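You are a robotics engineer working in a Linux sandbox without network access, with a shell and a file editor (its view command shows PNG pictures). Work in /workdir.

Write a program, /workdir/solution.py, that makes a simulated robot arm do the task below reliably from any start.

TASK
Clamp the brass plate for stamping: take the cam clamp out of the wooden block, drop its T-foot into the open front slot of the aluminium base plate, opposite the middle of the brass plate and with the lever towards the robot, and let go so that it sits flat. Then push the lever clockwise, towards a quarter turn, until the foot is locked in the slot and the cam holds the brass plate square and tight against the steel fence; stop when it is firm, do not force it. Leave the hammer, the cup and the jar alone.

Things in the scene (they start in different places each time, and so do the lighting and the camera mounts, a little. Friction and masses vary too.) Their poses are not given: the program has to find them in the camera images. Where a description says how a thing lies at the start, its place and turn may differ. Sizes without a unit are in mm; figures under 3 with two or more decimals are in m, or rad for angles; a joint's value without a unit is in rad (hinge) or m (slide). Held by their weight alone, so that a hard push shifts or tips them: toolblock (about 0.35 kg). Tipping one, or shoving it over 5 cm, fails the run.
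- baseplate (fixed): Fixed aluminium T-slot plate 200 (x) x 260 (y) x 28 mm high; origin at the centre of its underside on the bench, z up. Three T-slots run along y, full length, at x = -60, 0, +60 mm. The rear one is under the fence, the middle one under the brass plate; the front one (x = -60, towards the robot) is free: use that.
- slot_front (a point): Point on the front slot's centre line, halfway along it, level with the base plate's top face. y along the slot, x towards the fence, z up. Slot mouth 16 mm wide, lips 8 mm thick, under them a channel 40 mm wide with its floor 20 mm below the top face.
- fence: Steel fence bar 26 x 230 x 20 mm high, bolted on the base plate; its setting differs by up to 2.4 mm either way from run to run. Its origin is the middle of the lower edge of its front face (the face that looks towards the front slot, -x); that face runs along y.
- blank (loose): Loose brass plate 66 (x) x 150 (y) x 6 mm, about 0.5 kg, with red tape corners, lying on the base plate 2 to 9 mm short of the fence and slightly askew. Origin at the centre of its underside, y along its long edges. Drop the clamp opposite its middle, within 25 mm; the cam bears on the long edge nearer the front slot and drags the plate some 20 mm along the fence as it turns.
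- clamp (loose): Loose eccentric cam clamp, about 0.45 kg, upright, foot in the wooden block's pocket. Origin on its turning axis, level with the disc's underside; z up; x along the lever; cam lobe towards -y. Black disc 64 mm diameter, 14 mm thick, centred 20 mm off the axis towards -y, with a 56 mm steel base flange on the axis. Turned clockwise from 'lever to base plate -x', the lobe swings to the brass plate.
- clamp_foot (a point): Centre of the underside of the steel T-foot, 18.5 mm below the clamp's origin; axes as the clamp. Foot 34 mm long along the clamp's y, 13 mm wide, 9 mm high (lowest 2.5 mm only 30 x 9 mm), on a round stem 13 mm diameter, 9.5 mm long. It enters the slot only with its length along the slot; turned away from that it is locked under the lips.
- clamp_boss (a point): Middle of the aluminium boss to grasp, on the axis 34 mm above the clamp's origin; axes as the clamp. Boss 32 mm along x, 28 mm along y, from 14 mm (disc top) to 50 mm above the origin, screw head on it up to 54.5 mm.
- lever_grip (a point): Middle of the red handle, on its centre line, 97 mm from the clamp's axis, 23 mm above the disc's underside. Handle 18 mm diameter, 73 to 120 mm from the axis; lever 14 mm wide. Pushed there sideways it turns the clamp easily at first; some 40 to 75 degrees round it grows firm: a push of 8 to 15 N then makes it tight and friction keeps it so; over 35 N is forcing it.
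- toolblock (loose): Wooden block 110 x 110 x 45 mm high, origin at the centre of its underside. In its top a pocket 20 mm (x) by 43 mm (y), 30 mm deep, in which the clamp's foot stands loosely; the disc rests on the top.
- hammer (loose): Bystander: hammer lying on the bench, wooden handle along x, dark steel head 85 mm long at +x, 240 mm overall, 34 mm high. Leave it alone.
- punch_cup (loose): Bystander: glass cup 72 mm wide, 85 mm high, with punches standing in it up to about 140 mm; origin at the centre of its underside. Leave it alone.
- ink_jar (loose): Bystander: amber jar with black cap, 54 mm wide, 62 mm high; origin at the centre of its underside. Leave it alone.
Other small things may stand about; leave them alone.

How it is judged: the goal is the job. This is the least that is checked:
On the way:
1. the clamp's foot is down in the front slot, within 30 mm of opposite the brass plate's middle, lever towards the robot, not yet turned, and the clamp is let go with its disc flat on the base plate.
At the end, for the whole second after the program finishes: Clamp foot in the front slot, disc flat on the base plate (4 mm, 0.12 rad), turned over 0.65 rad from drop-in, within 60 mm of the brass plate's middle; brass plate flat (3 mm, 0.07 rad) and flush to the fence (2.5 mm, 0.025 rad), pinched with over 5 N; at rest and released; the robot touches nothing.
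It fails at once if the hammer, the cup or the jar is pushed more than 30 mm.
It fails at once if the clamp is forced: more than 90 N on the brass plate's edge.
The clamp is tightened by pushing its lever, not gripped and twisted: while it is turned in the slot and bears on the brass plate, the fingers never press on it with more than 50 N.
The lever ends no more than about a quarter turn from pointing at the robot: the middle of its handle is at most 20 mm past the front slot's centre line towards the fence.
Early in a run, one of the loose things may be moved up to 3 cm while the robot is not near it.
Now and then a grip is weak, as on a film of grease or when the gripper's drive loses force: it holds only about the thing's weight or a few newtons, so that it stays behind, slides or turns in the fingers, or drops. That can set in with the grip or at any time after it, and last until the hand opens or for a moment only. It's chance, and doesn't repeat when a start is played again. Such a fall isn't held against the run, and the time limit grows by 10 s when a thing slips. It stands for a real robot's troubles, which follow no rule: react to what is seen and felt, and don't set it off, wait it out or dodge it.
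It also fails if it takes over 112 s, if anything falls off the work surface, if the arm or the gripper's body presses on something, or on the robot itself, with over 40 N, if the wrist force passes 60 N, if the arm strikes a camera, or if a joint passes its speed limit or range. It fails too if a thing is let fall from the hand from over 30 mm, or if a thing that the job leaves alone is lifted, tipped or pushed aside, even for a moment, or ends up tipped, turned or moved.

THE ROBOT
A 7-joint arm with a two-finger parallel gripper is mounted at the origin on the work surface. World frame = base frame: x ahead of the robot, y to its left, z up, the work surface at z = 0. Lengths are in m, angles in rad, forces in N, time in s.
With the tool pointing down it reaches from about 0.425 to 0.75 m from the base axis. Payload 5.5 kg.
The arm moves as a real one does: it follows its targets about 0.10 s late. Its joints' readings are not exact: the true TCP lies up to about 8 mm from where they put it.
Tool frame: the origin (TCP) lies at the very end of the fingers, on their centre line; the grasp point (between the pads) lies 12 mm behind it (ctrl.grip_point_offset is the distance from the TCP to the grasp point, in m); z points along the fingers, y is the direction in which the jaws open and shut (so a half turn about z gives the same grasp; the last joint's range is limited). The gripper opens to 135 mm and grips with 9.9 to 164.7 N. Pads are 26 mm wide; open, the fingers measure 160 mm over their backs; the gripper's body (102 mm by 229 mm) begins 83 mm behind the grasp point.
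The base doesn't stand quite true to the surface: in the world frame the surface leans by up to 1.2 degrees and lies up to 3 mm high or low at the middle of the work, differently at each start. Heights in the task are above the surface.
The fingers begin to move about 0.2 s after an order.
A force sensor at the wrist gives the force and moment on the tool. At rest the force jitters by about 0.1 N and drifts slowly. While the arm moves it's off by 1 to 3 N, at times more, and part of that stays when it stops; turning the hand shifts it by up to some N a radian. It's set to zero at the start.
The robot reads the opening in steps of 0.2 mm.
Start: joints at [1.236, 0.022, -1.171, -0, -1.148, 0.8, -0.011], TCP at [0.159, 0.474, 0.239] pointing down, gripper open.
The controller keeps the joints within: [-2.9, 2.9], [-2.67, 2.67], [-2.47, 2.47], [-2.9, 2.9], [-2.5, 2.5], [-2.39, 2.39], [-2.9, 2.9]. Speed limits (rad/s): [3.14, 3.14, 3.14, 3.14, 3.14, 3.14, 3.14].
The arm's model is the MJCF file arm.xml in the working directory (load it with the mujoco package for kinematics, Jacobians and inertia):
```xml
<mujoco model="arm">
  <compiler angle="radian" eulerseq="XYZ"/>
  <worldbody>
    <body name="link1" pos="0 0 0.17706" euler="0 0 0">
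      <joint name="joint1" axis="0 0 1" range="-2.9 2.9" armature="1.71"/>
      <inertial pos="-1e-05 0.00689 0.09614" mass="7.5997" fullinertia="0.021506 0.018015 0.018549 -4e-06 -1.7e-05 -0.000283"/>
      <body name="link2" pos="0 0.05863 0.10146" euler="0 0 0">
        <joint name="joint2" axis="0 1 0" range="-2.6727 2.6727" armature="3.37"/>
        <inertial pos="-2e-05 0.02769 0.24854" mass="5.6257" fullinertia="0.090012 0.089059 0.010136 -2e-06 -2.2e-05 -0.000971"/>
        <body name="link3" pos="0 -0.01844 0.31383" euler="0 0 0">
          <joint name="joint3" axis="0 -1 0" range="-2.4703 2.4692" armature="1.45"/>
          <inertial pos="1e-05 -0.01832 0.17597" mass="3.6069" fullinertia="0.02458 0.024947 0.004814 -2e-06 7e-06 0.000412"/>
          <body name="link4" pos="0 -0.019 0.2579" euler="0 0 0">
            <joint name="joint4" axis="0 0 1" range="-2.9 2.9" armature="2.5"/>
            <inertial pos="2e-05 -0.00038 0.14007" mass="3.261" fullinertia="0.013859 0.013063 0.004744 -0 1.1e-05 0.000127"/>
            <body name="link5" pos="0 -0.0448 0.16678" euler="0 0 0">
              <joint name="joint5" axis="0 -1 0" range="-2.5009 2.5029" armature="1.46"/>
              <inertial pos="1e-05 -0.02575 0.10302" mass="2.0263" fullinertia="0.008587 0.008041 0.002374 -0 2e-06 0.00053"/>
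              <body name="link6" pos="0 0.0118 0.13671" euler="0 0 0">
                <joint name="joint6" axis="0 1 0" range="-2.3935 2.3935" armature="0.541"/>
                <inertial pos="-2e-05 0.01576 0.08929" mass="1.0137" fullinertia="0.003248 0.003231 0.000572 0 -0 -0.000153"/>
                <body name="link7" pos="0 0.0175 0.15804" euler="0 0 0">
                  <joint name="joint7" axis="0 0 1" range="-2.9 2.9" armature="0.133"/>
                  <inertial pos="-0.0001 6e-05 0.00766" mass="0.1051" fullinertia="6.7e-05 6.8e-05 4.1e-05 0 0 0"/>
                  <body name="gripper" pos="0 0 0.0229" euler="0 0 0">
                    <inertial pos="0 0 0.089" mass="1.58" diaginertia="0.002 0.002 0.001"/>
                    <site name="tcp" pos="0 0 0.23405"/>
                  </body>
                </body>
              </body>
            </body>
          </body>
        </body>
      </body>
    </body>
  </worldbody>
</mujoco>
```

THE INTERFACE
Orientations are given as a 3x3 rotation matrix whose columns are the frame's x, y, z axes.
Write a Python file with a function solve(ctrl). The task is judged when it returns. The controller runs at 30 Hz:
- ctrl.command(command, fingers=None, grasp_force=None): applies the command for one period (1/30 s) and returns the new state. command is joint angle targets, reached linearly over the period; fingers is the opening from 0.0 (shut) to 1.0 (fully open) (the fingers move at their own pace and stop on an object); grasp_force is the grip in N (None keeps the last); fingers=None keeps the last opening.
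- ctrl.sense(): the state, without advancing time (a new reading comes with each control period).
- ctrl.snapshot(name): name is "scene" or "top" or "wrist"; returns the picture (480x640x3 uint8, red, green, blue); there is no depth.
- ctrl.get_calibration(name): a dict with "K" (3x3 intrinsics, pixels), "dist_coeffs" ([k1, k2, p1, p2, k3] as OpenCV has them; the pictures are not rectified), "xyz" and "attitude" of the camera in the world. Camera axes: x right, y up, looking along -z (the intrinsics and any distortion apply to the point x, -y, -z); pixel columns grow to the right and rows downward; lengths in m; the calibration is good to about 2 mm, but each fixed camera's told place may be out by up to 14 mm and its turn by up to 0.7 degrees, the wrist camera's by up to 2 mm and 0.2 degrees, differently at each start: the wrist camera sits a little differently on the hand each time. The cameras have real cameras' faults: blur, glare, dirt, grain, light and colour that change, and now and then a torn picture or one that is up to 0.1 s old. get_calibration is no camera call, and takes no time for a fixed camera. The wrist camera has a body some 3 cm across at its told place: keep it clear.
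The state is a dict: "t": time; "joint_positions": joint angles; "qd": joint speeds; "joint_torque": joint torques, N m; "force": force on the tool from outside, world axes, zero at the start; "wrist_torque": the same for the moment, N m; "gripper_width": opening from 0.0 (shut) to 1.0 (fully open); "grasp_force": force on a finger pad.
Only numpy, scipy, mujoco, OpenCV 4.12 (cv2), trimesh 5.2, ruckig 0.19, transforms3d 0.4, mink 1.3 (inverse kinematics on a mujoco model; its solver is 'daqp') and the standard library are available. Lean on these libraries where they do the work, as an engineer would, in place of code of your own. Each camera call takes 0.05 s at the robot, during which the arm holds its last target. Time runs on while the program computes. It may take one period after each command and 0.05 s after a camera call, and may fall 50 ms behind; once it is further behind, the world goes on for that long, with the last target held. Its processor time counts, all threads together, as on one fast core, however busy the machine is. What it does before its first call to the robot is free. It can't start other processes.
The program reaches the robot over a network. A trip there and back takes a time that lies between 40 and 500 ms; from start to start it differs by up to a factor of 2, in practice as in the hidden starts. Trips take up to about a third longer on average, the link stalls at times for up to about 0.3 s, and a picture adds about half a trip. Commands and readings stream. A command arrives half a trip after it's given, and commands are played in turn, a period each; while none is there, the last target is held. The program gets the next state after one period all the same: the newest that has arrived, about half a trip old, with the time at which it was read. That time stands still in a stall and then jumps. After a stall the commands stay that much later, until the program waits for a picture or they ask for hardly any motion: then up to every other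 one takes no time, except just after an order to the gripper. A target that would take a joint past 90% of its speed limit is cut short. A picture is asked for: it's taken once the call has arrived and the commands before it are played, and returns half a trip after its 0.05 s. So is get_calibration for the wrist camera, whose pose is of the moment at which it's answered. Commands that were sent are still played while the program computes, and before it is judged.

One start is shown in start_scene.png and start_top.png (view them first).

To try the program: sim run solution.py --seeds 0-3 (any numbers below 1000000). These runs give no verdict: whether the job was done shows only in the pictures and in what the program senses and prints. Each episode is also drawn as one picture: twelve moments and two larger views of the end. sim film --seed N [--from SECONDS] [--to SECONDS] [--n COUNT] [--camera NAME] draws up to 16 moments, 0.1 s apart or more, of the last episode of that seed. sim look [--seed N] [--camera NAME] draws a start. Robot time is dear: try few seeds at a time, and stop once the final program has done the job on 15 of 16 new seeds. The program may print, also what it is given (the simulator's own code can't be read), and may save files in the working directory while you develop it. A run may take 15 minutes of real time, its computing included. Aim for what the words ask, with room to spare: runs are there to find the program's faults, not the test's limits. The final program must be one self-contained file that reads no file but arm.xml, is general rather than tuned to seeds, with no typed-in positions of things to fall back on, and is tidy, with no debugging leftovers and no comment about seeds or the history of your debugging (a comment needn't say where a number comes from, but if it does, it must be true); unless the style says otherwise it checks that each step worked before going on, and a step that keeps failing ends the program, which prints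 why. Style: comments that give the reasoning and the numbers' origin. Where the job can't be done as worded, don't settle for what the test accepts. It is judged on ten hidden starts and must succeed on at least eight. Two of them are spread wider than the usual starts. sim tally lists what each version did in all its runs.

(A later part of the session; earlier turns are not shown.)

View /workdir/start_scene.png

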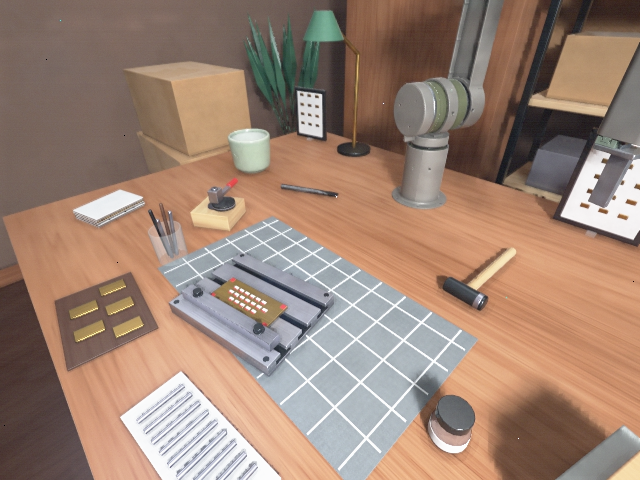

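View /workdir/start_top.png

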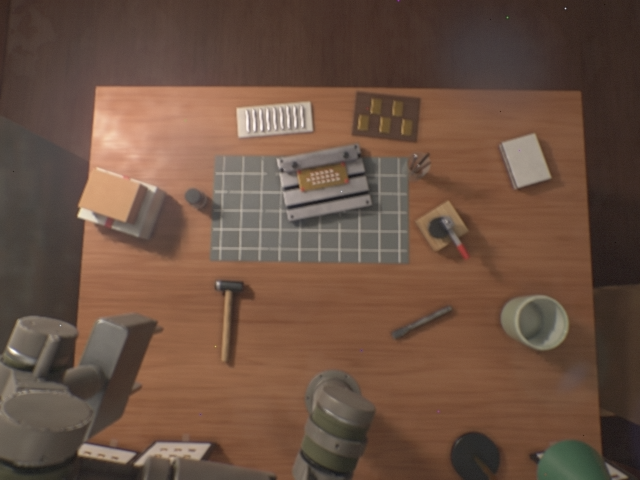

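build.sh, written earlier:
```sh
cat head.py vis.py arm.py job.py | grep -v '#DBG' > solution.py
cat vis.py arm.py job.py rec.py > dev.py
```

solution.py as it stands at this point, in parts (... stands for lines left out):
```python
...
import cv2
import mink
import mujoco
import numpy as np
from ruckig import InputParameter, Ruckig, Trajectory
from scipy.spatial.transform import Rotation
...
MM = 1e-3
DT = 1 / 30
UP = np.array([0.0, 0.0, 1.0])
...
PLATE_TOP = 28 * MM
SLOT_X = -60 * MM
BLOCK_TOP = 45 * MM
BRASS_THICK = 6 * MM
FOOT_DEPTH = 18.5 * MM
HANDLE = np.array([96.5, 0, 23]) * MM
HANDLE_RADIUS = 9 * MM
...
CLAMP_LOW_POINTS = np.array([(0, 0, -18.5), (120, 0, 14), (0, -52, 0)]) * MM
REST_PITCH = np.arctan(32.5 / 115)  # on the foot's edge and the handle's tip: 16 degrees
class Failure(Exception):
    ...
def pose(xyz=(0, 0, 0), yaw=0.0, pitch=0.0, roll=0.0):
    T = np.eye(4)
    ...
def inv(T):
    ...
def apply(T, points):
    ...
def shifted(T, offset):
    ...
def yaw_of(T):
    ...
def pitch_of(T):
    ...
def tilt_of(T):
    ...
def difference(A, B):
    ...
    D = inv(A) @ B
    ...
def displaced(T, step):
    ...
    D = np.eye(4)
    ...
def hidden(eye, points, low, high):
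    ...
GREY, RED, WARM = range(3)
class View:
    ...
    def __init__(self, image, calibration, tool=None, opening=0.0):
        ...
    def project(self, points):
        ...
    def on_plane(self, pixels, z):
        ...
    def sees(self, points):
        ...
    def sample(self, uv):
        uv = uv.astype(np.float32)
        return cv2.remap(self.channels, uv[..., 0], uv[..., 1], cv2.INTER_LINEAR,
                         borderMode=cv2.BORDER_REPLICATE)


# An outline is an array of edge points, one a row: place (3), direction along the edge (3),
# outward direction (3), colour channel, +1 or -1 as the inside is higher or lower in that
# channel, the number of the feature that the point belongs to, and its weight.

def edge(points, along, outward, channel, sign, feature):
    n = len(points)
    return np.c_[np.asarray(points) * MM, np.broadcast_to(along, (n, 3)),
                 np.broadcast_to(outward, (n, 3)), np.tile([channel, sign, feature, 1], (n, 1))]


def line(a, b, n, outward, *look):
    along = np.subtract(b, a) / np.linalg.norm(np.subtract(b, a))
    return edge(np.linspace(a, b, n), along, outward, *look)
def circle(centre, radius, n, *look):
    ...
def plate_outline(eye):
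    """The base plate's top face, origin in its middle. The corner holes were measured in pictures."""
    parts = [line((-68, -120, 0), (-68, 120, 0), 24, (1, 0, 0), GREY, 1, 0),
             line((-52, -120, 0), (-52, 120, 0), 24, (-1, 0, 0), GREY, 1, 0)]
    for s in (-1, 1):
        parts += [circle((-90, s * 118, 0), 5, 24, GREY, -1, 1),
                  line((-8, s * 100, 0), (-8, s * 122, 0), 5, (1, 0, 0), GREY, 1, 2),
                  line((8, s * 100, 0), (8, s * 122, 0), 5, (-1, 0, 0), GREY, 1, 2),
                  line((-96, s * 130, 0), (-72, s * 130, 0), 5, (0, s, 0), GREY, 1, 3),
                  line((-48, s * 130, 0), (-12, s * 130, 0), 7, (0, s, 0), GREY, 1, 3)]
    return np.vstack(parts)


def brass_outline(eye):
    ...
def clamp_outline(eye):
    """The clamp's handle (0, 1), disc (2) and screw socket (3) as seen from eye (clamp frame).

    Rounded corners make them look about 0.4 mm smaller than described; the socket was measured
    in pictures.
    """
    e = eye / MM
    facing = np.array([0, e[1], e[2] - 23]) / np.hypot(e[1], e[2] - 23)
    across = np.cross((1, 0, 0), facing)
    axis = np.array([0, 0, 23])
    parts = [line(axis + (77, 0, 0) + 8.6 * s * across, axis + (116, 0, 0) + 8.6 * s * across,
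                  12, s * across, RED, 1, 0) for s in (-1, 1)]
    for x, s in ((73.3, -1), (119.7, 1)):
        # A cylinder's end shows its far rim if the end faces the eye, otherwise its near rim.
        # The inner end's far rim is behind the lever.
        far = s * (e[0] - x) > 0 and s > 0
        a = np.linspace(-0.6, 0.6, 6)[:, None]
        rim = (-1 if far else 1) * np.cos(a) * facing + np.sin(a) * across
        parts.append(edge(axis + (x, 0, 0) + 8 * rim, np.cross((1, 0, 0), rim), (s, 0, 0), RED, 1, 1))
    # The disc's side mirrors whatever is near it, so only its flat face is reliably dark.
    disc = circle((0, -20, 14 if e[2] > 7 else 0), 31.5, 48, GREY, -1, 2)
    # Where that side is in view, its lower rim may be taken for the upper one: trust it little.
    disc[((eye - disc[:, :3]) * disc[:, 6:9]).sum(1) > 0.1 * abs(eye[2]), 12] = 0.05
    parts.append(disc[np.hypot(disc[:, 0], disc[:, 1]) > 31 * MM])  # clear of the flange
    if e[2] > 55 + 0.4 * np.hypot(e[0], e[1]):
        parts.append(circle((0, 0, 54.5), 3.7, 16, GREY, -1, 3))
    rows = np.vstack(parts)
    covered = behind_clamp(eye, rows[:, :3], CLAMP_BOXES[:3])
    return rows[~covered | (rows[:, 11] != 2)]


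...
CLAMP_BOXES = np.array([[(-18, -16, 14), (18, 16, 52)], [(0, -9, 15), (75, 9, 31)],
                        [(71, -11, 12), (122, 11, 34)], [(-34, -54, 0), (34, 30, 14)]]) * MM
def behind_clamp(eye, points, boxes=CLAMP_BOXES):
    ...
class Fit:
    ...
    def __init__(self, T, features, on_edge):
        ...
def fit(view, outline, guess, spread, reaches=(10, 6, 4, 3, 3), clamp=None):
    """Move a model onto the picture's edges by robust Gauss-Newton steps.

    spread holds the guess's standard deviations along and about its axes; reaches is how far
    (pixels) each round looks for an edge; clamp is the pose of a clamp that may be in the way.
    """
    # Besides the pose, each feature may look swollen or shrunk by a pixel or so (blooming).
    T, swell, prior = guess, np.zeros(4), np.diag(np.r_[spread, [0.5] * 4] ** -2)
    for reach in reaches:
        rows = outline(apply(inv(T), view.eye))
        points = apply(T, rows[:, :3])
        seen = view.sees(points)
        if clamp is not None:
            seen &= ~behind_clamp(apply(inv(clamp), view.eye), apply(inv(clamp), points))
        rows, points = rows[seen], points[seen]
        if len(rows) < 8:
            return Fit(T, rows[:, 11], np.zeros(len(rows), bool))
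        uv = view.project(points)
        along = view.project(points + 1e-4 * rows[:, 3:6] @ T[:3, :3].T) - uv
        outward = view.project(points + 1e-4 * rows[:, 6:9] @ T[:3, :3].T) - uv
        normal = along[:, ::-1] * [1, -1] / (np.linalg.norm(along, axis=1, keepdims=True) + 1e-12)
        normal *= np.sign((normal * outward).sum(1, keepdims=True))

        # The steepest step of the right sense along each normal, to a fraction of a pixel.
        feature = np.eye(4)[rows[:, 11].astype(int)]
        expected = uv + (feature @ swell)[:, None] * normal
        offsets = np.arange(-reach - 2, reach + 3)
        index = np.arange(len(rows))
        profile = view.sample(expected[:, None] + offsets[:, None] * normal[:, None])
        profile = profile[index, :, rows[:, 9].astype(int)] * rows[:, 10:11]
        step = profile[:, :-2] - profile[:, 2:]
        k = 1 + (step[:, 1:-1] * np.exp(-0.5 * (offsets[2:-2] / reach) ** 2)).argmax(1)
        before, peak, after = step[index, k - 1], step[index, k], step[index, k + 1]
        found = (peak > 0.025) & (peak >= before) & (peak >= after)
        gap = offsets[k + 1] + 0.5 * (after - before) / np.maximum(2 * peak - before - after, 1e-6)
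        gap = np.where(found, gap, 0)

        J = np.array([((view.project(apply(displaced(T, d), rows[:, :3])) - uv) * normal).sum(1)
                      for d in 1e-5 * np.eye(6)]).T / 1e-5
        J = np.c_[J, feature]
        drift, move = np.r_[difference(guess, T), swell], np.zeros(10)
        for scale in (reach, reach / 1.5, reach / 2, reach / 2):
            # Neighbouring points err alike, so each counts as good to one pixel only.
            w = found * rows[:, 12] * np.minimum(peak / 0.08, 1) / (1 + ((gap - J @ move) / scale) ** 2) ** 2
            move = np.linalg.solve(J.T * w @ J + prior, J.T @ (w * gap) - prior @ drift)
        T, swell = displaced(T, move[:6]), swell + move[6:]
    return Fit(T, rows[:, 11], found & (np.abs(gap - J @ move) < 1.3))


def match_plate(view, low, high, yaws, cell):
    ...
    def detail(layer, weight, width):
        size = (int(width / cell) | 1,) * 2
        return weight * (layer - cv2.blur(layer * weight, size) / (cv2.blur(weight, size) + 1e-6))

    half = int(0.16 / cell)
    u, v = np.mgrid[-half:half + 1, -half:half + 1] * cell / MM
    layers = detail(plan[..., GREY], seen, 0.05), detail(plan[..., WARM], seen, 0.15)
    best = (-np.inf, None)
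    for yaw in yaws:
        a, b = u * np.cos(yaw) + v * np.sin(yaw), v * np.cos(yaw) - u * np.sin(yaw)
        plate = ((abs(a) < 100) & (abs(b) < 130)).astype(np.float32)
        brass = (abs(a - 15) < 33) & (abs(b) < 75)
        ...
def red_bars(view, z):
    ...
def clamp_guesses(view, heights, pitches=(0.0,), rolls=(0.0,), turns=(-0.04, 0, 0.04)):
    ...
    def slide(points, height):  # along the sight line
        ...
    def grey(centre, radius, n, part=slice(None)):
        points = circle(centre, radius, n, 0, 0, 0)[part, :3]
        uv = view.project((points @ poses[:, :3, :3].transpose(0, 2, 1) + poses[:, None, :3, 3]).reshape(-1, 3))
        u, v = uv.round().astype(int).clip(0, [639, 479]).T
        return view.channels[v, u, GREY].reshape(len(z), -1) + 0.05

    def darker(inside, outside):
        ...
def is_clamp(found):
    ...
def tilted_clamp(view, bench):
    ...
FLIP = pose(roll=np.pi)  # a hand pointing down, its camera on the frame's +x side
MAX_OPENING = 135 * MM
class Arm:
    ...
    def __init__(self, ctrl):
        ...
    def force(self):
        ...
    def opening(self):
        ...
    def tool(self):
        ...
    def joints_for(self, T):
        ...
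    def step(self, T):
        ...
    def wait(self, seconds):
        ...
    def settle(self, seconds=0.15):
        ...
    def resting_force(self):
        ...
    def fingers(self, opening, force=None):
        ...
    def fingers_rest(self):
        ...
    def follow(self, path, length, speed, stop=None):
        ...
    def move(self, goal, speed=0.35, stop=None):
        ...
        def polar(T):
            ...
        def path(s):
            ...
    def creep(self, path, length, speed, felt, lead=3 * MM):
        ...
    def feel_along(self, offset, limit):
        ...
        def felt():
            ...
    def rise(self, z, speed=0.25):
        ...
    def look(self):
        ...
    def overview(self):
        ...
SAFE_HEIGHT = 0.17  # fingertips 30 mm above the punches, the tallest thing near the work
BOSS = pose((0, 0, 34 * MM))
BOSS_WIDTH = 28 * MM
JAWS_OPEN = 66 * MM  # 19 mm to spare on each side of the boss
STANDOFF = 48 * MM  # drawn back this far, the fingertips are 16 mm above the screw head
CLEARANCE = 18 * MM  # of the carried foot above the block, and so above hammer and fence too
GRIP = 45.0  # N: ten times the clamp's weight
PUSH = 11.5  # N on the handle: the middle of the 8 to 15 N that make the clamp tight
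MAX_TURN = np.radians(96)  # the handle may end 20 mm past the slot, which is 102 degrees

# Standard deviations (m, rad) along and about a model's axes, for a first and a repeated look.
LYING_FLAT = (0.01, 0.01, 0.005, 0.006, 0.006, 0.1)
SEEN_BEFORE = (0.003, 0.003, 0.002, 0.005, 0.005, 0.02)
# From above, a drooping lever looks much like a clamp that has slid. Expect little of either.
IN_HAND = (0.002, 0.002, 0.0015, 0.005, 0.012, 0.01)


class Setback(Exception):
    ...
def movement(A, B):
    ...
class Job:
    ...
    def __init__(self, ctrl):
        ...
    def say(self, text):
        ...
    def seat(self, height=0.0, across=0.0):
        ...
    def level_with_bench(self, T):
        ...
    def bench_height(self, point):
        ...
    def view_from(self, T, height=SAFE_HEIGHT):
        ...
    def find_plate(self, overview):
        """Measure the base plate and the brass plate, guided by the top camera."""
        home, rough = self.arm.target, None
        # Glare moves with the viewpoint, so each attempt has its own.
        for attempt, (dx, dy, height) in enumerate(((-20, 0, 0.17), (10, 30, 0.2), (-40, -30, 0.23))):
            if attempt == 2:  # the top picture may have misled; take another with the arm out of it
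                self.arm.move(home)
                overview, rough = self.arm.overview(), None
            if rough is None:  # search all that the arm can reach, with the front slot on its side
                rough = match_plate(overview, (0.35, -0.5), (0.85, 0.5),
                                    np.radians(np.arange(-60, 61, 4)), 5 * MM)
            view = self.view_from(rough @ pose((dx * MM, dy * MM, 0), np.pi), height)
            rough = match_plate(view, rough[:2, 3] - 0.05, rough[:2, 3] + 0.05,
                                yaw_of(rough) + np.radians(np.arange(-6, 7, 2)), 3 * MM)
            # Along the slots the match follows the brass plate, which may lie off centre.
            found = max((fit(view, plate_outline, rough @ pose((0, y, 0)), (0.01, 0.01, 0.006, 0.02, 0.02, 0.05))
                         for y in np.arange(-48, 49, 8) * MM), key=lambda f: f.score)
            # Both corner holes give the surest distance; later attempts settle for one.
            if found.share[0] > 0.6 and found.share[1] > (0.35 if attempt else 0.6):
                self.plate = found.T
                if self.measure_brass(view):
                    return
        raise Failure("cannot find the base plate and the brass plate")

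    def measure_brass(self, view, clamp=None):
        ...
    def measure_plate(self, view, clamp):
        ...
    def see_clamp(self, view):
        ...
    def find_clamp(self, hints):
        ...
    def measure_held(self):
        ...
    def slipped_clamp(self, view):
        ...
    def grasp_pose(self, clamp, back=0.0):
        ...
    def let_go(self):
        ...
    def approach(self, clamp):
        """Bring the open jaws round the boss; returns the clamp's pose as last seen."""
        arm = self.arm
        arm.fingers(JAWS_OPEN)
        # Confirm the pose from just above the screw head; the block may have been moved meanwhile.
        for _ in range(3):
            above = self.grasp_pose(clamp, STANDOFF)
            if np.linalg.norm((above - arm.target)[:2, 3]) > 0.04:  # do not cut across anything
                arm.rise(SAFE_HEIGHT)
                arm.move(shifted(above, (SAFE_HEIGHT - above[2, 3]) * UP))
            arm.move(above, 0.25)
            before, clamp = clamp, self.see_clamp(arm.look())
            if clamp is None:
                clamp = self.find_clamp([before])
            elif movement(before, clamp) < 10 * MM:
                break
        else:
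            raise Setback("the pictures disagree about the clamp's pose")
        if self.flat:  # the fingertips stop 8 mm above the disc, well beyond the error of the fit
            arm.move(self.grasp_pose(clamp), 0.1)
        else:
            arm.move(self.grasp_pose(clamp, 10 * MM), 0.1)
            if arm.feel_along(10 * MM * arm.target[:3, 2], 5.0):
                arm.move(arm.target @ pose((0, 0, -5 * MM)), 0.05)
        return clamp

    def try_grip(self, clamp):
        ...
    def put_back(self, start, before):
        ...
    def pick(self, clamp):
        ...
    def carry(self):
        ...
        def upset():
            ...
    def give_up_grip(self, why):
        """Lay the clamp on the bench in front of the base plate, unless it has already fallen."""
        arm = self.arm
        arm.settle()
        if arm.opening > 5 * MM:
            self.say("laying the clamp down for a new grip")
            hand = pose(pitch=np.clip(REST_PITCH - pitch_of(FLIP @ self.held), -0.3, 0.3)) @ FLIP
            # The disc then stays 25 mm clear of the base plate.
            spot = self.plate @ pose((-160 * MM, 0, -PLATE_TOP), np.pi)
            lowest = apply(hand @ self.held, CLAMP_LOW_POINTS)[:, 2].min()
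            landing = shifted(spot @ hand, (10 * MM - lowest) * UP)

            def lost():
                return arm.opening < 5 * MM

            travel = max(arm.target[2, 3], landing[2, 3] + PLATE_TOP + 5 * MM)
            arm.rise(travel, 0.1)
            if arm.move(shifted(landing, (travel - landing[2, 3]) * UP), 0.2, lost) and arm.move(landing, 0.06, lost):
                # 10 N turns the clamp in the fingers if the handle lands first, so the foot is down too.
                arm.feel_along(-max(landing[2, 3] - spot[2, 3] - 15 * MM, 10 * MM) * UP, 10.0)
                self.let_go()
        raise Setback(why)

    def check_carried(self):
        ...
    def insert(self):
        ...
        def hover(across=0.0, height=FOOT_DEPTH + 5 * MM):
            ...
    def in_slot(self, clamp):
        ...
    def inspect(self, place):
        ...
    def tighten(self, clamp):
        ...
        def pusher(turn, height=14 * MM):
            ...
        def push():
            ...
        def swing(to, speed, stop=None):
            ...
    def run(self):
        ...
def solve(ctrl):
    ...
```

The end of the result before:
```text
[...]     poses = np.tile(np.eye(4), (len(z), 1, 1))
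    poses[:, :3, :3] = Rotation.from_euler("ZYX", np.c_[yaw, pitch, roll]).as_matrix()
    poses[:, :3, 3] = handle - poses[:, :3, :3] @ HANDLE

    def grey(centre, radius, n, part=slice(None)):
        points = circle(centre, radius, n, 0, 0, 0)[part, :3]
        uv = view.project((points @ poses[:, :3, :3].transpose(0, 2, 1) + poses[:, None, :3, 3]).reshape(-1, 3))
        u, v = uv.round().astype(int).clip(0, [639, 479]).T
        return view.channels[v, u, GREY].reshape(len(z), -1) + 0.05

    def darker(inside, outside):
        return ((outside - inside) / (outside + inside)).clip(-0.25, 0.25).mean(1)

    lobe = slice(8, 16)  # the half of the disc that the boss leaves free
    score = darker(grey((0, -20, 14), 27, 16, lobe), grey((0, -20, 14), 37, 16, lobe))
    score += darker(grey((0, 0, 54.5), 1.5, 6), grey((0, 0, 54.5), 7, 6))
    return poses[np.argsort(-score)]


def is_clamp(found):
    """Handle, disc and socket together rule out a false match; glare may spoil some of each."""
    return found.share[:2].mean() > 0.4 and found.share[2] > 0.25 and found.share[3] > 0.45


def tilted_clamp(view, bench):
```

```bash
cd /workdir; python - <<'E'
import re
s=open('vis.py').read()
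s=s.replace("that the point belongs to, and its weight.\n","that the point belongs to, and its weight.\nPLACE, ALONG, OUTWARD = slice(0, 3), slice(3, 6), slice(6, 9)\nCHANNEL, SIGN, FEATURE, WEIGHT = range(9, 13)\n\n")
for v in ('rows','disc'):
    for a,b in ((':3','PLACE'),('3:6','ALONG'),('6:9','OUTWARD'),('9','CHANNEL'),('10:11','SIGN, None'),('11','FEATURE'),('12','WEIGHT')):
        s=s.replace(f"{v}[:, {a}]",f"{v}[:, {b}]")
s=s.replace("abs(eye[2]), 12]","abs(eye[2]), WEIGHT]").replace("[part, :3]","[part, PLACE]")
s=s.replace("""        # A cylinder's end shows its far rim if the end faces the eye, otherwise its near rim.
        # The inner end's far rim is behind the lever.
        far = s * (e[0] - x) > 0 and s > 0
""","""        # An end is outlined by its near rim, except the tip when it faces the eye.
        far = s > 0 and e[0] > x
""")
s=s.replace("    if e[2] > 55 + 0.4 * np.hypot(e[0], e[1]):\n","    if e[2] > 55 + 0.4 * np.hypot(e[0], e[1]):  # the socket shows only from well above\n")
s=s.replace('''origin in its middle. The corner holes were measured in pictures."""''','''origin in its middle: front slot (0), front corner holes (1),
    middle slot beside the brass plate (2) and ends (3). The holes were measured in pictures."""''')
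s=s.replace("            w = found * rows[:, WEIGHT] * np.minimum(peak / 0.08, 1) / (1 + ((gap - J @ move) / scale) ** 2) ** 2\n","            w = trust / (1 + ((gap - J @ move) / scale) ** 2) ** 2\n")
s=s.replace("""        for scale in (reach, reach / 1.5, reach / 2, reach / 2):
            # Neighbouring points err alike, so each counts as good to one pixel only.
""","""        # Neighbouring points err alike, so each counts as good to one pixel only; faint ones less.
        trust = found * rows[:, WEIGHT] * np.minimum(peak / 0.08, 1)
        for scale in (reach, reach / 1.5, reach / 2, reach / 2):
""")
s=s.replace("        brass = (abs(a - 15) < 33)","        brass = (abs(a - 13) < 33)")
open('vis.py','w').write(s)
s=open('job.py').read()
s=s.replace("""            arm.move(self.grasp_pose(clamp, 10 * MM), 0.1)
            if arm.feel_along(10 * MM""","""            arm.move(self.grasp_pose(clamp, 14 * MM), 0.1)
            if arm.feel_along(14 * MM""").replace("""        else:
            arm.move(self.grasp_pose(clamp, 14""","""        else:  # the fit is less sure, and a finger may meet whatever the clamp lies against
            arm.move(self.grasp_pose(clamp, 14""")
s=s.replace("rough @ pose((0, y, 0)), (0.01, 0.01, 0.006, 0.02, 0.02, 0.05))","rough @ pose((0, y, 0)), ON_LEANING_BENCH)").replace("LYING_FLAT = (","ON_LEANING_BENCH = (0.01, 0.01, 0.006, 0.02, 0.02, 0.05)\nLYING_FLAT = (")
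s=s.replace("""            if arm.move(shifted(landing, (travel - landing[2, 3]) * UP), 0.2, lost) and arm""","""            above = shifted(landing, (travel - landing[2, 3]) * UP)
            if arm.move(above, 0.2, lost) and arm""")
s=s.replace("about a model's axes, for a first and a repeated look.","about a model's axes, by what is known beforehand.")
open('job.py','w').write(s)
E
sh build.sh; (cat dev.py hook.py; echo "N0,DUR,W0=68,1,28.5") > devA.py; sim run devA.py --seeds 19-20 > o.txt; grep -v -E '^ +(plate|push|brass|flat)' o.txt | sed 's/array//g' | cut -c1-190; sed -n '/^# -* job/,$p' solution.py
```

```text
seed 19: ran (56.33 s, 1.22 s of it while the program computed)
  peaks (forces smoothed over 0.04 s; joint_speed as a share of its limit): {'wrist_N': 35.56, 'joint_speed': 0.43}
  printed:
            held [ -0.6   0.9 -21. ] [-0.3  0.   0.1] [1.    0.917 0.211 0.875] 44.93688225746155 [-0.404 -1.436  0.701]
            held [ -0.6   0.7 -21.1] [-0.3  0.   0. ] [1.    0.917 0.368 0.938] 44.909042716026306 [ 0.409  0.05  -4.123]
       HOOK
            held [ -0.9   0.6 -22. ] [-0.1  0.3 -0.1] [0.875 0.75  0.368 1.   ] 44.99875009059906 [-0.066  0.097 -4.443]
            held [ -1.    0.8 -23.4] [-0.2  0.8 -0. ] [1.    0.917 0.421 1.   ] 44.99886453151703 [ 0.473 -0.065 -3.939]
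            held [ -0.9   0.8 -23.5] [-0.2  0.8 -0. ] [0.958 1.    0.421 1.   ] 44.99918818473816 [ 0.139 -0.097 -3.98 ]
            held [ -1.    0.8 -23.7] [-0.3  1.  -0.1] [0.958 0.917 0.316 1.   ] 45.00914990901947 [-10.765  -1.423  33.607]
            down [ 0.1 -0.1 -0.5] [-0.1  0.2 -0. ] [-10.765  -1.423  33.607]
            offset [ 0.3 -0.5  1.2] [-0.2  0.3  0. ]
     35.0 s  the clamp is seated and let go
     51.2 s  pushed the lever with 11.1 N
     54.6 s  lever turned 50 degrees, clamp 17 mm from the brass plate's middle, brass plate 0.1 degrees off square
            offset [  1.8 -16.9   0.4] [-49.6   0.3  -0.1]
     54.6 s  done
    rec 29323
seed 20: ran (68.13 s, 1.82 s of it while the program computed)
  peaks (forces smoothed over 0.04 s; joint_speed as a share of its limit): {'wrist_N': 33.37, 'joint_speed': 0.43}
  printed:
            held [  0.6  -0.2 -22.7] [0.2 0.5 0.1] [0.917 1.    0.421 1.   ] 44.91364002227783 [ 0.687 -0.293  1.965]
            held [  0.4  -0.2 -22.5] [0.2 0.7 0.1] [0.958 0.917 0.526 1.   ] 44.89554584026337 [ 0.881 -0.564 -4.141]
       HOOK
            held [  0.2  -0.2 -25.1] [-0.   1.3  0. ] [1.    1.    0.421 1.   ] 44.99583542346954 [ 0.818 -0.418 -4.541]
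            slipped ('[ -0.5  -0.  -23.6] [-0.1  2.8  0.2]', ([0.958, 1.   , 0.684, 1.   ]))
     21.9 s  the clamp slipped as it was lifted
            held [  0.8  -0.3 -21.2] [0.1 0.3 0.1] [1.    0.917 0.368 1.   ] 44.957773089408875 [ 0.947 -0.967  1.108]
            held [  0.7  -0.3 -21.1] [0.1 0.4 0.1] [0.958 0.917 0.368 1.   ] 44.94083762168884 [ 1.132 -0.773 -4.411]
            held [  0.6  -0.3 -21.1] [0.1 0.4 0.1] [1.    1.    0.421 1.   ] 44.940252900123596 [ 0.928 -0.666 -4.504]
            held [  0.5  -0.2 -21.2] [0.1 0.3 0.1] [0.875 0.75  0.421 1.   ] 44.941622614860535 [ 1.14  -0.864 -4.242]
            held [  0.6  -0.2 -21.2] [0.  0.4 0.1] [0.917 0.917 0.316 1.   ] 44.94005084037781 [ 1.063 -0.4   -4.131]
            held [  0.6  -0.3 -21.6] [ 0.   0.3 -0. ] [0.792 0.833 0.474 1.   ] 44.959561228752136 [-9.11  -2.012 31.866]
            down [ 0.2  0.1 -0.7] [ 0.1 -0.1 -0.1] [-9.11  -2.012 31.866]
            offset [ 0.2  1.  -0.5] [-0.4  0.   0. ]
     47.1 s  the clamp is seated and let go
     63.0 s  pushed the lever with 11.3 N
     66.4 s  lever turned 52 degrees, clamp 15 mm from the brass plate's middle, brass plate 0.0 degrees off square
            offset [  1.8 -14.9   1.1] [-52.1   0.5   0. ]
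     66.4 s  done
    rec 44646
seed 19 drawn, picture: /workdir/pics/film_28_19.png
seed 20 drawn, picture: /workdir/pics/film_28_20.png
2 run
# --------------------------------------------------------------------- job

SAFE_HEIGHT = 0.17  # fingertips 30 mm above the punches, the tallest thing near the work
BOSS = pose((0, 0, 34 * MM))
BOSS_WIDTH = 28 * MM
JAWS_OPEN = 66 * MM  # 19 mm to spare on each side of the boss
STANDOFF = 48 * MM  # drawn back this far, the fingertips are 16 mm above the screw head
CLEARANCE = 18 * MM  # of the carried foot above the block, and so above hammer and fence too
GRIP = 45.0  # N: ten times the clamp's weight
PUSH = 11.5  # N on the handle: the middle of the 8 to 15 N that make the clamp tight
MAX_TURN = np.radians(96)  # the handle may end 20 mm past the slot, which is 102 degrees

# Standard deviations (m, rad) along and about a model's axes, by what is known beforehand.
ON_LEANING_BENCH = (0.01, 0.01, 0.006, 0.02, 0.02, 0.05)
LYING_FLAT = (0.01, 0.01, 0.005, 0.006, 0.006, 0.1)
SEEN_BEFORE = (0.003, 0.003, 0.002, 0.005, 0.005, 0.02)
# From above, a drooping lever looks much like a clamp that has slid. Expect little of either.
IN_HAND = (0.002, 0.002, 0.0015, 0.005, 0.012, 0.01)


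class Setback(Exception):
    """The clamp did not get into the slot this time. The hand is free to fetch it again."""


def movement(A, B):
    """How far the clamp's foot or handle is from one pose to the other, whichever is more."""
    points = np.array([-FOOT_DEPTH * UP, HANDLE])
    return np.linalg.norm(apply(A, points) - apply(B, points), axis=1).max()


class Job:
    """Joint readings and camera mounts are each several mm out, but the error hardly changes over
    a short move. So every fine move starts from a wrist picture taken close by."""

    def __init__(self, ctrl):
        self.arm = Arm(ctrl)
        self.grip_offset = ctrl.grip_point_offset
        self.plate = None  # the base plate's top face
        self.brass = None  # the brass plate, in the base plate's frame
        self.held = None  # the clamp, in the tool's frame
        self.gripped = None  # the same as of the grasp or the last slip, so that fits do not drift
        self.flat = True  # whether the clamp was last seen lying flat

    def say(self, text):
        print(f"{self.arm.state['t']:5.1f} s  {text}")

    def seat(self, height=0.0, across=0.0):
        """The clamp's pose opposite the brass plate's middle, lever towards the robot."""
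        return self.plate @ pose((SLOT_X + across, self.brass[1, 3], height), np.pi)

    def level_with_bench(self, T):
        """T, tilted as the bench is; the base plate shows how that is."""
        out = self.plate @ pose(yaw=yaw_of(T) - yaw_of(self.plate))
        out[:3, 3] = T[:3, 3]
        return out

    def bench_height(self, point):
        return point[2] - apply(inv(self.plate), point)[2] - PLATE_TOP

    def view_from(self, T, height=SAFE_HEIGHT):
        """Look down from above T, the camera on its +x side as far as the last joint allows."""
        bearing = np.arctan2(T[1, 3], T[0, 3])
        radius = np.clip(np.hypot(T[0, 3], T[1, 3]), 0.38, 0.74)
        turn = np.clip(yaw_of(pose(yaw=np.pi - bearing) @ T), -2.0, 2.0)
        self.arm.rise(SAFE_HEIGHT)
        self.arm.move(pose(yaw=bearing) @ pose((radius, 0, height), np.pi + turn) @ FLIP)
        return self.arm.look()

    # ---- finding things

    def find_plate(self, overview):
        """Measure the base plate and the brass plate, guided by the top camera."""
        home, rough = self.arm.target, None
        # Glare moves with the viewpoint, so each attempt has its own.
        for attempt, (dx, dy, height) in enumerate(((-20, 0, 0.17), (10, 30, 0.2), (-40, -30, 0.23))):
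            if attempt == 2:  # the top picture may have misled; take another with the arm out of it
                self.arm.move(home)
                overview, rough = self.arm.overview(), None
            if rough is None:  # search all that the arm can reach, with the front slot on its side
                rough = match_plate(overview, (0.35, -0.5), (0.85, 0.5),
                                    np.radians(np.arange(-60, 61, 4)), 5 * MM)
            view = self.view_from(rough @ pose((dx * MM, dy * MM, 0), np.pi), height)
            rough = match_plate(view, rough[:2, 3] - 0.05, rough[:2, 3] + 0.05,
                                yaw_of(rough) + np.radians(np.arange(-6, 7, 2)), 3 * MM)
            # Along the slots the match follows the brass plate, which may lie off centre.
            found = max((fit(view, plate_outline, rough @ pose((0, y, 0)), ON_LEANING_BENCH)
                         for y in np.arange(-48, 49, 8) * MM), key=lambda f: f.score)
            # Both corner holes give the surest distance; later attempts settle for one.
            if found.share[0] > 0.6 and found.share[1] > (0.35 if attempt else 0.6):
                self.plate = found.T
                if self.measure_brass(view):
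                    return
        raise Failure("cannot find the base plate and the brass plate")

    def measure_brass(self, view, clamp=None):
        # It lies over the middle slot, its near edge within the cam's reach of the front slot.
        found = max((fit(view, brass_outline, self.plate @ pose((13 * MM, y, BRASS_THICK)),
                         (0.01, 0.03, 2e-4, 1e-3, 1e-3, 0.05), (12, 6, 4, 3), clamp)
                     for y in np.arange(-50, 51, 12.5) * MM), key=lambda f: f.score)
        good = found.share[0] > 0.4 and found.share[1] > 0.3
        if good:
            self.brass = inv(self.plate) @ found.T
        return good

    def measure_plate(self, view, clamp):
        found = fit(view, plate_outline, self.plate, SEEN_BEFORE, (8, 5, 4, 3), clamp)
        good = found.share[0] > 0.5 and found.share[1] > 0.3
        if good:
            self.plate = found.T
        return good

    def see_clamp(self, view):
        """The pose of the clamp where it lies, or None."""
        bench = self.bench_height(view.tool[:3, 3])
        # It lies flat only with its foot in the block's pocket or in a slot.
        fits = [fit(view, clamp_outline, self.level_with_bench(T), LYING_FLAT)
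                for top in (BLOCK_TOP, PLATE_TOP)
                for T in clamp_guesses(view, [bench + top + HANDLE[2]])[:4]]
        flat = max(filter(is_clamp, fits), key=lambda f: f.score, default=None)
        tilted = None
        if flat is None or flat.share[2] < 0.6:
            tilted = tilted_clamp(view, bench)
        # A tilt is believed only if it is too large to be an error of the fit.
        self.flat = flat is not None and (
            tilted is None or tilt_of(tilted.T) < 0.13 or tilted.score < flat.score)
        found = flat if self.flat else tilted
        return found and found.T

    def find_clamp(self, hints):
        """Look for the clamp at the hinted places, then all along the arm's reach."""
        sweep = [pose(yaw=bearing) @ pose((0.58, 0, 0), np.pi) for bearing in (-0.7, -0.25, 0.2, 0.65)]
        for place, height in [(T, SAFE_HEIGHT) for T in hints] + [(T, 0.22) for T in sweep]:
            clamp = self.see_clamp(self.view_from(place, height))
            if clamp is None:  # the picture may have been torn
                clamp = self.see_clamp(self.arm.look())
            if clamp is not None:
                return clamp
        raise Failure("cannot find the clamp standing foot down anywhere")

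    def measure_held(self):
        """Update the clamp's pose in the hand; returns the view, or None if it was not seen."""
        for _ in range(2):
            view = self.arm.look()
            if self.arm.opening < 5 * MM:
                return None
            expected = view.tool @ self.gripped
            found = fit(view, clamp_outline, expected, IN_HAND)
            # The fingers hide most of the disc, so handle and socket have to do.
            if found.share[0] > 0.4 and found.share[1] > 0.3 and found.share[3] > 0.45:
                if movement(expected, found.T) < 4 * MM:
                    self.held = inv(view.tool) @ found.T
                    return view
            found = self.slipped_clamp(view)
            if found is not None:
                self.held = self.gripped = inv(view.tool) @ found.T
                return view
        return None

    def slipped_clamp(self, view):
        """Between flat pads the clamp can only slide in their plane and turn about their normal."""
        z = view.tool[2, 3]
        guesses = clamp_guesses(view, np.arange(z - 0.1, z + 0.04, 3 * MM), np.radians(np.arange(-24, 70, 3)))
        fits = []
        for T in guesses[:45:3]:
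            local = FLIP @ inv(view.tool) @ T
            x, _, height = local[:3, 3]
            guess = view.tool @ FLIP @ pose((x, (FLIP @ self.held)[1, 3], height), pitch=pitch_of(local))
            fits.append(fit(view, clamp_outline, guess, (0.01, 0.002, 0.01, 0.005, 0.1, 0.01), (7, 5, 4, 3, 3)))
        found = max((f for f in fits if f.share[:2].mean() > 0.5 and f.share[3] > 0.45),
                    key=lambda f: f.score, default=None)
        return found

    # ---- moving the clamp

    def grasp_pose(self, clamp, back=0.0):
        """Jaws on the boss's 28 mm sides, camera over the lever, hand pitched 20 degrees at most."""
        pitch = pitch_of(clamp)
        spare = np.clip(pitch, -0.35, 0.35) - pitch
        return clamp @ BOSS @ pose(pitch=spare) @ pose((0, 0, back - self.grip_offset)) @ FLIP

    def let_go(self):
        self.arm.fingers(JAWS_OPEN)
        self.arm.fingers_rest()
        self.arm.move(self.arm.target @ pose((0, 0, -STANDOFF)), 0.12)

    def approach(self, clamp):
        """Bring the open jaws round the boss; returns the clamp's pose as last seen."""
        arm = self.arm
        arm.fingers(JAWS_OPEN)
        # Confirm the pose from just above the screw head; the block may have been moved meanwhile.
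        for _ in range(3):
            above = self.grasp_pose(clamp, STANDOFF)
            if np.linalg.norm((above - arm.target)[:2, 3]) > 0.04:  # do not cut across anything
                arm.rise(SAFE_HEIGHT)
                arm.move(shifted(above, (SAFE_HEIGHT - above[2, 3]) * UP))
            arm.move(above, 0.25)
            before, clamp = clamp, self.see_clamp(arm.look())
            if clamp is None:
                clamp = self.find_clamp([before])
            elif movement(before, clamp) < 10 * MM:
                break
        else:
            raise Setback("the pictures disagree about the clamp's pose")
        if self.flat:  # the fingertips stop 8 mm above the disc, well beyond the error of the fit
            arm.move(self.grasp_pose(clamp), 0.1)
        else:  # the fit is less sure, and a finger may meet whatever the clamp lies against
            arm.move(self.grasp_pose(clamp, 14 * MM), 0.1)
            if arm.feel_along(14 * MM * arm.target[:3, 2], 5.0):
                arm.move(arm.target @ pose((0, 0, -5 * MM)), 0.05)
        return clamp

    def try_grip(self, clamp):
        """Shut the jaws and lift the clamp straight up. Returns what went wrong, if anything."""
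        arm = self.arm
        arm.fingers(0.0, GRIP)
        arm.fingers_rest()
        if abs(arm.opening - BOSS_WIDTH) > 2 * MM:
            return f"the jaws shut to {arm.opening / MM:.0f} mm, not on the boss"
        # Shutting the jaws squares the boss with them; only its pitch stays as it was.
        local = FLIP @ inv(arm.target) @ clamp
        self.held = self.gripped = FLIP @ pose(local[:3, 3], pitch=pitch_of(local))
        self.measure_held()
        if arm.state["grasp_force"] < GRIP / 2:
            return f"the jaws press with only {arm.state['grasp_force']:.0f} N"
        # Check the grip with the foot still in its pocket, and again before going sideways:
        # a foot that had slid back into the pocket would drag the block along.
        before, start = self.held, arm.target
        for lift in (10 * MM, FOOT_DEPTH + CLEARANCE):
            arm.rise(start[2, 3] + lift, 0.08)
            if (self.measure_held() is None or movement(before, self.held) > 4 * MM
                    or arm.state["grasp_force"] < GRIP / 2):
                self.put_back(start, before)
                return "the clamp slipped as it was lifted"
        return None

    def put_back(self, start, before):
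        """Lower a slipped clamp to where it was; start and before are tool and grip as they were then."""
        arm = self.arm
        if arm.opening < 5 * MM:
            return
        lift = arm.target[2, 3] - start[2, 3]
        foot_was, foot_is = (apply(start @ grip, -FOOT_DEPTH * UP) for grip in (before, self.held))
        spare = lift + foot_is[2] - foot_was[2] - FOOT_DEPTH - 4 * MM
        if spare > 0:  # the foot is out of the pocket, so aim it anew
            arm.move(shifted(arm.target, (foot_was - foot_is) * [1, 1, 0] - spare * UP), 0.06)
        arm.feel_along((start[2, 3] - arm.target[2, 3] - MM) * UP, 5.0)

    def pick(self, clamp):
        for _ in range(3):
            clamp = self.approach(clamp)
            trouble = self.try_grip(clamp)
            if trouble is None:
                return
            self.say(trouble)
            self.let_go()
        raise Setback("no good grip on the clamp")

    def carry(self):
        """Bring the clamp over the slot. It goes low, so that it falls only a little if it slips."""
        arm = self.arm
        zero = arm.force

        def upset():
            return abs(arm.opening - BOSS_WIDTH) > 3 * MM or np.linalg.norm(arm.force - zero) > 12

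        over_slot = self.seat(BLOCK_TOP - PLATE_TOP + CLEARANCE + FOOT_DEPTH)
        goals = [over_slot]
        if not self.flat:  # set it upright first, high enough for its low handle to clear everything
            here = arm.target @ self.held
            lifted = shifted(here, max(over_slot[2, 3] + 10 * MM - here[2, 3], 0) * UP)
            goals = [lifted, self.level_with_bench(lifted), over_slot]
        for goal in goals:
            if not arm.move(goal @ inv(self.held), 0.2, upset):
                self.give_up_grip("the clamp slipped or struck something on the way")

    def give_up_grip(self, why):
        """Lay the clamp on the bench in front of the base plate, unless it has already fallen."""
        arm = self.arm
        arm.settle()
        if arm.opening > 5 * MM:
            self.say("laying the clamp down for a new grip")
            hand = pose(pitch=np.clip(REST_PITCH - pitch_of(FLIP @ self.held), -0.3, 0.3)) @ FLIP
            # The disc then stays 25 mm clear of the base plate.
            spot = self.plate @ pose((-160 * MM, 0, -PLATE_TOP), np.pi)
            lowest = apply(hand @ self.held, CLAMP_LOW_POINTS)[:, 2].min()
            landing = shifted(spot @ hand, (10 * MM - lowest) * UP)

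            def lost():
                return arm.opening < 5 * MM

            travel = max(arm.target[2, 3], landing[2, 3] + PLATE_TOP + 5 * MM)
            arm.rise(travel, 0.1)
            above = shifted(landing, (travel - landing[2, 3]) * UP)
            if arm.move(above, 0.2, lost) and arm.move(landing, 0.06, lost):
                # 10 N turns the clamp in the fingers if the handle lands first, so the foot is down too.
                arm.feel_along(-max(landing[2, 3] - spot[2, 3] - 15 * MM, 10 * MM) * UP, 10.0)
                self.let_go()
        raise Setback(why)

    def check_carried(self):
        """Measure the clamp in the hand and the base plate in one picture, so that their errors cancel."""
        before = self.held
        view = self.measure_held()
        if view is None:
            self.give_up_grip("the clamp is not where it was in the hand")
        if not self.measure_plate(view, view.tool @ self.held):
            self.measure_plate(self.arm.look(), view.tool @ self.held)
        slip = movement(before, self.held)
        if slip > 4 * MM:
            self.say(f"the clamp has moved {slip / MM:.0f} mm in the fingers")
        return view, slip > 4 * MM

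    def insert(self):
        """Lower the foot into the slot until the disc is down, and let go."""
        arm = self.arm
        view, _ = self.check_carried()
        self.measure_brass(view, view.tool @ self.held)  # it may have been moved since the first look

        def hover(across=0.0, height=FOOT_DEPTH + 5 * MM):
            goal = self.seat(height, across) @ inv(self.held)
            # The hand makes up for a slip of up to 26 degrees, while the pads have 9 mm of the boss.
            boss = apply(self.held, BOSS[:3, 3])
            if tilt_of(goal @ FLIP) > 0.45 or boss[2] > 7 * MM or arm.joints_for(goal) is None:
                self.give_up_grip("the clamp has slipped too far in the fingers")
            arm.rise(goal[2, 3], 0.06)
            arm.move(goal, 0.1)

        for _ in range(3):
            hover()
            if not self.check_carried()[1]:
                break
        else:
            self.give_up_grip("the clamp keeps slipping")
        # The slot is 3 mm wider than the foot, so tries 2.2 mm apart cannot all miss it.
        offsets, heights = [k * 2.2 * MM for k in (0, 1, -1, 2, -2, 3, -3)], {}
        while offsets:
            across = offsets.pop(0)
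            # After turning back, the joints need a few mm of travel to stop sticking.
            clearance = (9 if heights else 4) * MM
            hover(across, FOOT_DEPTH + clearance)
            arm.feel_along(-(FOOT_DEPTH + clearance + 6 * MM) * self.plate[:3, 2], 7.0)
            view, _ = self.check_carried()
            height = (inv(self.plate) @ view.tool @ self.held)[2, 3]
            # Caught on a lip, the disc stops 16 or 18.5 mm high. After a slip its height may be
            # several mm out, but then the difference between two tries still tells.
            heights[across] = height
            if height < max(6 * MM, max(heights.values()) - 11 * MM):
                self.let_go()
                return
            self.say(f"the foot seems caught on a lip, disc {height / MM:.0f} mm up")
            deepest = min(heights, key=heights.get)
            if heights[deepest] < height - 11 * MM:
                offsets.insert(0, deepest)
        self.give_up_grip("the foot would not enter the slot")

    def in_slot(self, clamp):
        """Is the clamp lying flat with its stem in the front slot? Limits allow for the fit's error."""
        x, _, z = (inv(self.plate) @ clamp)[:3, 3]
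        return self.flat and abs(x - SLOT_X) < 5 * MM and abs(z) < 7 * MM

    def inspect(self, place):
        """Measure the clamp and, if it is on the base plate, that and the brass plate anew.

        Returns the clamp's pose or None, and whether the two plates were measured.
        """
        for offset in ((0, 0, 0), (-20 * MM, 30 * MM, 0)):
            view = self.view_from(place @ pose(offset))
            clamp = self.see_clamp(view)
            if clamp is not None:
                near = np.linalg.norm((clamp - self.seat())[:3, 3]) < 0.08
                if not near or (self.measure_plate(view, clamp) and self.measure_brass(view, clamp)):
                    return clamp, near
        return clamp, False

    # ---- tightening

    def tighten(self, clamp):
        """Push the handle round with the back of the shut fingers until it takes PUSH newtons."""
        arm = self.arm
        local = inv(self.plate) @ clamp
        axis = self.plate @ pose((SLOT_X, local[1, 3], 0), np.pi)
        radius = HANDLE[0]

        def pusher(turn, height=14 * MM):
            # A finger is 12.5 mm thick. Its tip reaches 9 mm below the handle's centre line,
            # which is still above the brass plate and the hammer.
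            return axis @ pose(yaw=-turn) @ pose((radius, HANDLE_RADIUS + 12.5 * MM, height)) @ FLIP

        def push():
            return (arm.force - zero) @ (arm.target @ FLIP)[:3, 1]

        def swing(to, speed, stop=None):
            start = turn
            arm.follow(lambda s: pusher(start + s * (to - start)), abs(to - start) * radius, speed, stop)
            return -yaw_of(inv(axis) @ arm.target @ FLIP)

        turn = -yaw_of(inv(axis) @ clamp) - 12 * MM / radius  # come down 12 mm beside the handle
        arm.fingers(0.0, GRIP)
        arm.move(pusher(turn, 0.07))
        arm.fingers_rest()
        arm.move(pusher(turn), 0.1)
        zero = arm.resting_force()
        if turn < 0.6:  # the lever is free for 40 degrees (0.7 rad) or more
            turn = swing(0.6, 0.04, lambda: push() > 7)

        for _ in range(4):
            # Dragging the brass plate takes a newton or two; more than 5 N means it is growing firm.
            start = turn
            turn += (MAX_TURN - start) * arm.creep(
                lambda s: pusher(start + s * (MAX_TURN - start)), (MAX_TURN - start) * radius + 1e-6,
                0.009, lambda: push() > 5, lead=4 * MM)
            # From here on go in steps, reading the force at rest. The lever stiffens at about
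            # 1 N a mm; reckoning with 2 N approaches the goal from below.
            while True:
                force = (arm.resting_force() - zero) @ (arm.target @ FLIP)[:3, 1]
                if force > PUSH - 0.7 or turn > MAX_TURN - 1e-3:
                    break
                turn = swing(min(turn + np.clip((PUSH - force) / 2, 0.7, 2.5) * MM / radius, MAX_TURN), 0.02)
            # The sensor's zero wanders as the hand turns. What was real goes away on backing off.
            reached, turn = turn, swing(turn - 20 * MM / radius, 0.04)
            drift = arm.resting_force() - zero
            force -= drift @ (arm.target @ FLIP)[:3, 1]
            self.say(f"pushed the lever with {force:.1f} N")
            if force > 9 or reached > MAX_TURN - 1e-3:
                break
            zero = zero + drift
            turn = swing(reached - 8 * MM / radius, 0.03)
        arm.rise(SAFE_HEIGHT)
        if force < 8:
            raise Failure("the lever did not grow firm")

    # ---- the whole job

    def run(self):
        overview = self.arm.overview()
        self.find_plate(overview)
        guesses = clamp_guesses(overview, [BLOCK_TOP + HANDLE[2]], turns=(-0.12, 0, 0.12))
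        clamp = self.find_clamp([T for T in guesses if 0.35 < np.hypot(T[0, 3], T[1, 3]) < 0.8][:1])

        for _ in range(4):
            try:
                self.pick(clamp)
                self.carry()
                self.insert()
            except Setback as why:
                self.say(why)
            hand, last_seen = self.arm.target @ FLIP, clamp
            self.arm.rise(SAFE_HEIGHT)
            self.arm.fingers(MAX_OPENING)  # out of the camera's way
            self.arm.wait(0.3)
            clamp, _ = self.inspect(hand)
            if clamp is None:
                clamp = self.find_clamp([last_seen])
            offset = inv(self.seat()) @ clamp
            if self.in_slot(clamp) and abs(offset[1, 3]) < 22 * MM and abs(yaw_of(offset)) < 0.2:
                break
        else:
            raise Failure("could not seat the clamp in the slot")
        self.say("the clamp is seated and let go")

        self.tighten(clamp)
        self.arm.fingers(MAX_OPENING)
        clamp, measured = self.inspect(self.seat() @ pose((-20 * MM, -20 * MM, 0)))
        if not measured:
            raise Failure("the lever grew firm, but the pictures are too poor to confirm the result")
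        offset = inv(self.seat()) @ clamp
        turned, skew = -yaw_of(offset), abs(yaw_of(self.brass))
        self.say(f"lever turned {np.degrees(turned):.0f} degrees, clamp {abs(offset[1, 3]) / MM:.0f} mm from "
                 f"the brass plate's middle, brass plate {np.degrees(skew):.1f} degrees off square")
        if not self.in_slot(clamp) or turned < 0.65 or skew > 0.025:
            raise Failure("the lever grew firm, but clamp or brass plate is not as it should be")
        self.say("done")


def solve(ctrl):
    job = Job(ctrl)
    try:
        job.run()
    except Failure as why:
        job.say(f"giving up: {why}")
        job.arm.wait(0.3)
```

```bash
cd /workdir; python - <<'E'
s=open('job.py').read()
s=s.replace("""        zero = arm.resting_force()
        if turn < 0.6:  # the lever is free for 40 degrees (0.7 rad) or more
            turn = swing(0.6, 0.04, lambda: push() > 7)
""","""        zero = arm.force
        turn = swing(0.6, 0.04, lambda: push() > 8)  # the lever is free for 40 degrees (0.7 rad) or more
        # Turning the hand shifts the sensor's zero, so take it anew here, just off the handle.
        turn = swing(turn - 4 * MM / radius, 0.04)
        zero = arm.resting_force()
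""").replace("# The sensor's zero wanders as the hand turns. What was real goes away on backing off.","# The zero may have wandered again. The real push is what goes away on backing off.")
s=s.replace("""        found = max((f for f in fits if f.share[:2].mean() > 0.5 and f.share[3] > 0.45),
                    key=lambda f: f.score, default=None)
        log('slipped',found and (D(FLIP@inv(view.tool)@found.T),found.share)) #DBG
        return found
""","""        return max((f for f in fits if f.share[:2].mean() > 0.5 and f.share[3] > 0.45),
                   key=lambda f: f.score, default=None)
""")
s=s.replace("the punches, the tallest thing near the work","the punches, the tallest of the described things")
open('job.py','w').write(s)
E
sh build.sh; sim run solution.py --seeds 100-107 | grep -v drawn
```

```text
seed 100: ran (56.58 s, 1.15 s of it while the program computed)
  peaks (forces smoothed over 0.04 s; joint_speed as a share of its limit): {'wrist_N': 29.27, 'joint_speed': 0.51}
  printed:
     32.0 s  the clamp is seated and let go
     51.4 s  pushed the lever with 12.3 N
     55.0 s  lever turned 67 degrees, clamp 27 mm from the brass plate's middle, brass plate 0.1 degrees off square
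     55.0 s  done
seed 101: ran (51.05 s, 1.34 s of it while the program computed)
  peaks (forces smoothed over 0.04 s; joint_speed as a share of its limit): {'wrist_N': 29.54, 'joint_speed': 0.4}
  printed:
     31.5 s  the clamp is seated and let go
     46.1 s  pushed the lever with 11.3 N
     49.5 s  lever turned 49 degrees, clamp 7 mm from the brass plate's middle, brass plate 0.2 degrees off square
     49.5 s  done
seed 102: ran (57.22 s, 1.16 s of it while the program computed)
  peaks (forces smoothed over 0.04 s; joint_speed as a share of its limit): {'wrist_N': 23.94, 'joint_speed': 0.46}
  printed:
     30.5 s  the clamp is seated and let go
     52.3 s  pushed the lever with 10.8 N
     55.6 s  lever turned 58 degrees, clamp 10 mm from the brass plate's middle, brass plate 0.1 degrees off square
     55.6 s  done
seed 103: ran (85.7 s, 3.7 s of it while the program computed)
  peaks (forces smoothed over 0.04 s; joint_speed as a share of its limit): {'wrist_N': 39.62, 'joint_speed': 0.49}
  printed:
     12.8 s  the jaws press with only 15 N
     61.8 s  the clamp is seated and let go
     80.6 s  pushed the lever with 12.3 N
     84.1 s  lever turned 64 degrees, clamp 24 mm from the brass plate's middle, brass plate 0.2 degrees off square
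     84.1 s  done
seed 104: ran (48.48 s, 0.85 s of it while the program computed)
  peaks (forces smoothed over 0.04 s; joint_speed as a share of its limit): {'wrist_N': 35.46, 'joint_speed': 0.42}
  printed:
     29.4 s  the clamp is seated and let go
     43.6 s  pushed the lever with 10.8 N
     46.9 s  lever turned 52 degrees, clamp 8 mm from the brass plate's middle, brass plate 0.0 degrees off square
     46.9 s  done
seed 105: ran (48.03 s, 0.96 s of it while the program computed)
  peaks (forces smoothed over 0.04 s; joint_speed as a share of its limit): {'wrist_N': 36.82, 'joint_speed': 0.43}
  printed:
     29.1 s  the clamp is seated and let go
     43.3 s  pushed the lever with 10.9 N
     46.5 s  lever turned 52 degrees, clamp 9 mm from the brass plate's middle, brass plate 0.1 degrees off square
     46.5 s  done
seed 106: stopped at 112.01 s: out of time (112.01 s, 3.01 s of it while the program computed)
  peaks (forces smoothed over 0.04 s; joint_speed as a share of its limit): {'wrist_N': 30.68, 'joint_speed': 0.31}
seed 107: ran (57.7 s, 0.82 s of it while the program computed)
  peaks (forces smoothed over 0.04 s; joint_speed as a share of its limit): {'wrist_N': 30.26, 'joint_speed': 0.44}
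  printed:
     33.8 s  the clamp is seated and let go
     52.5 s  pushed the lever with 11.6 N
     56.0 s  lever turned 54 degrees, clamp 15 mm from the brass plate's middle, brass plate 0.0 degrees off square
     56.0 s  done
8 run
```

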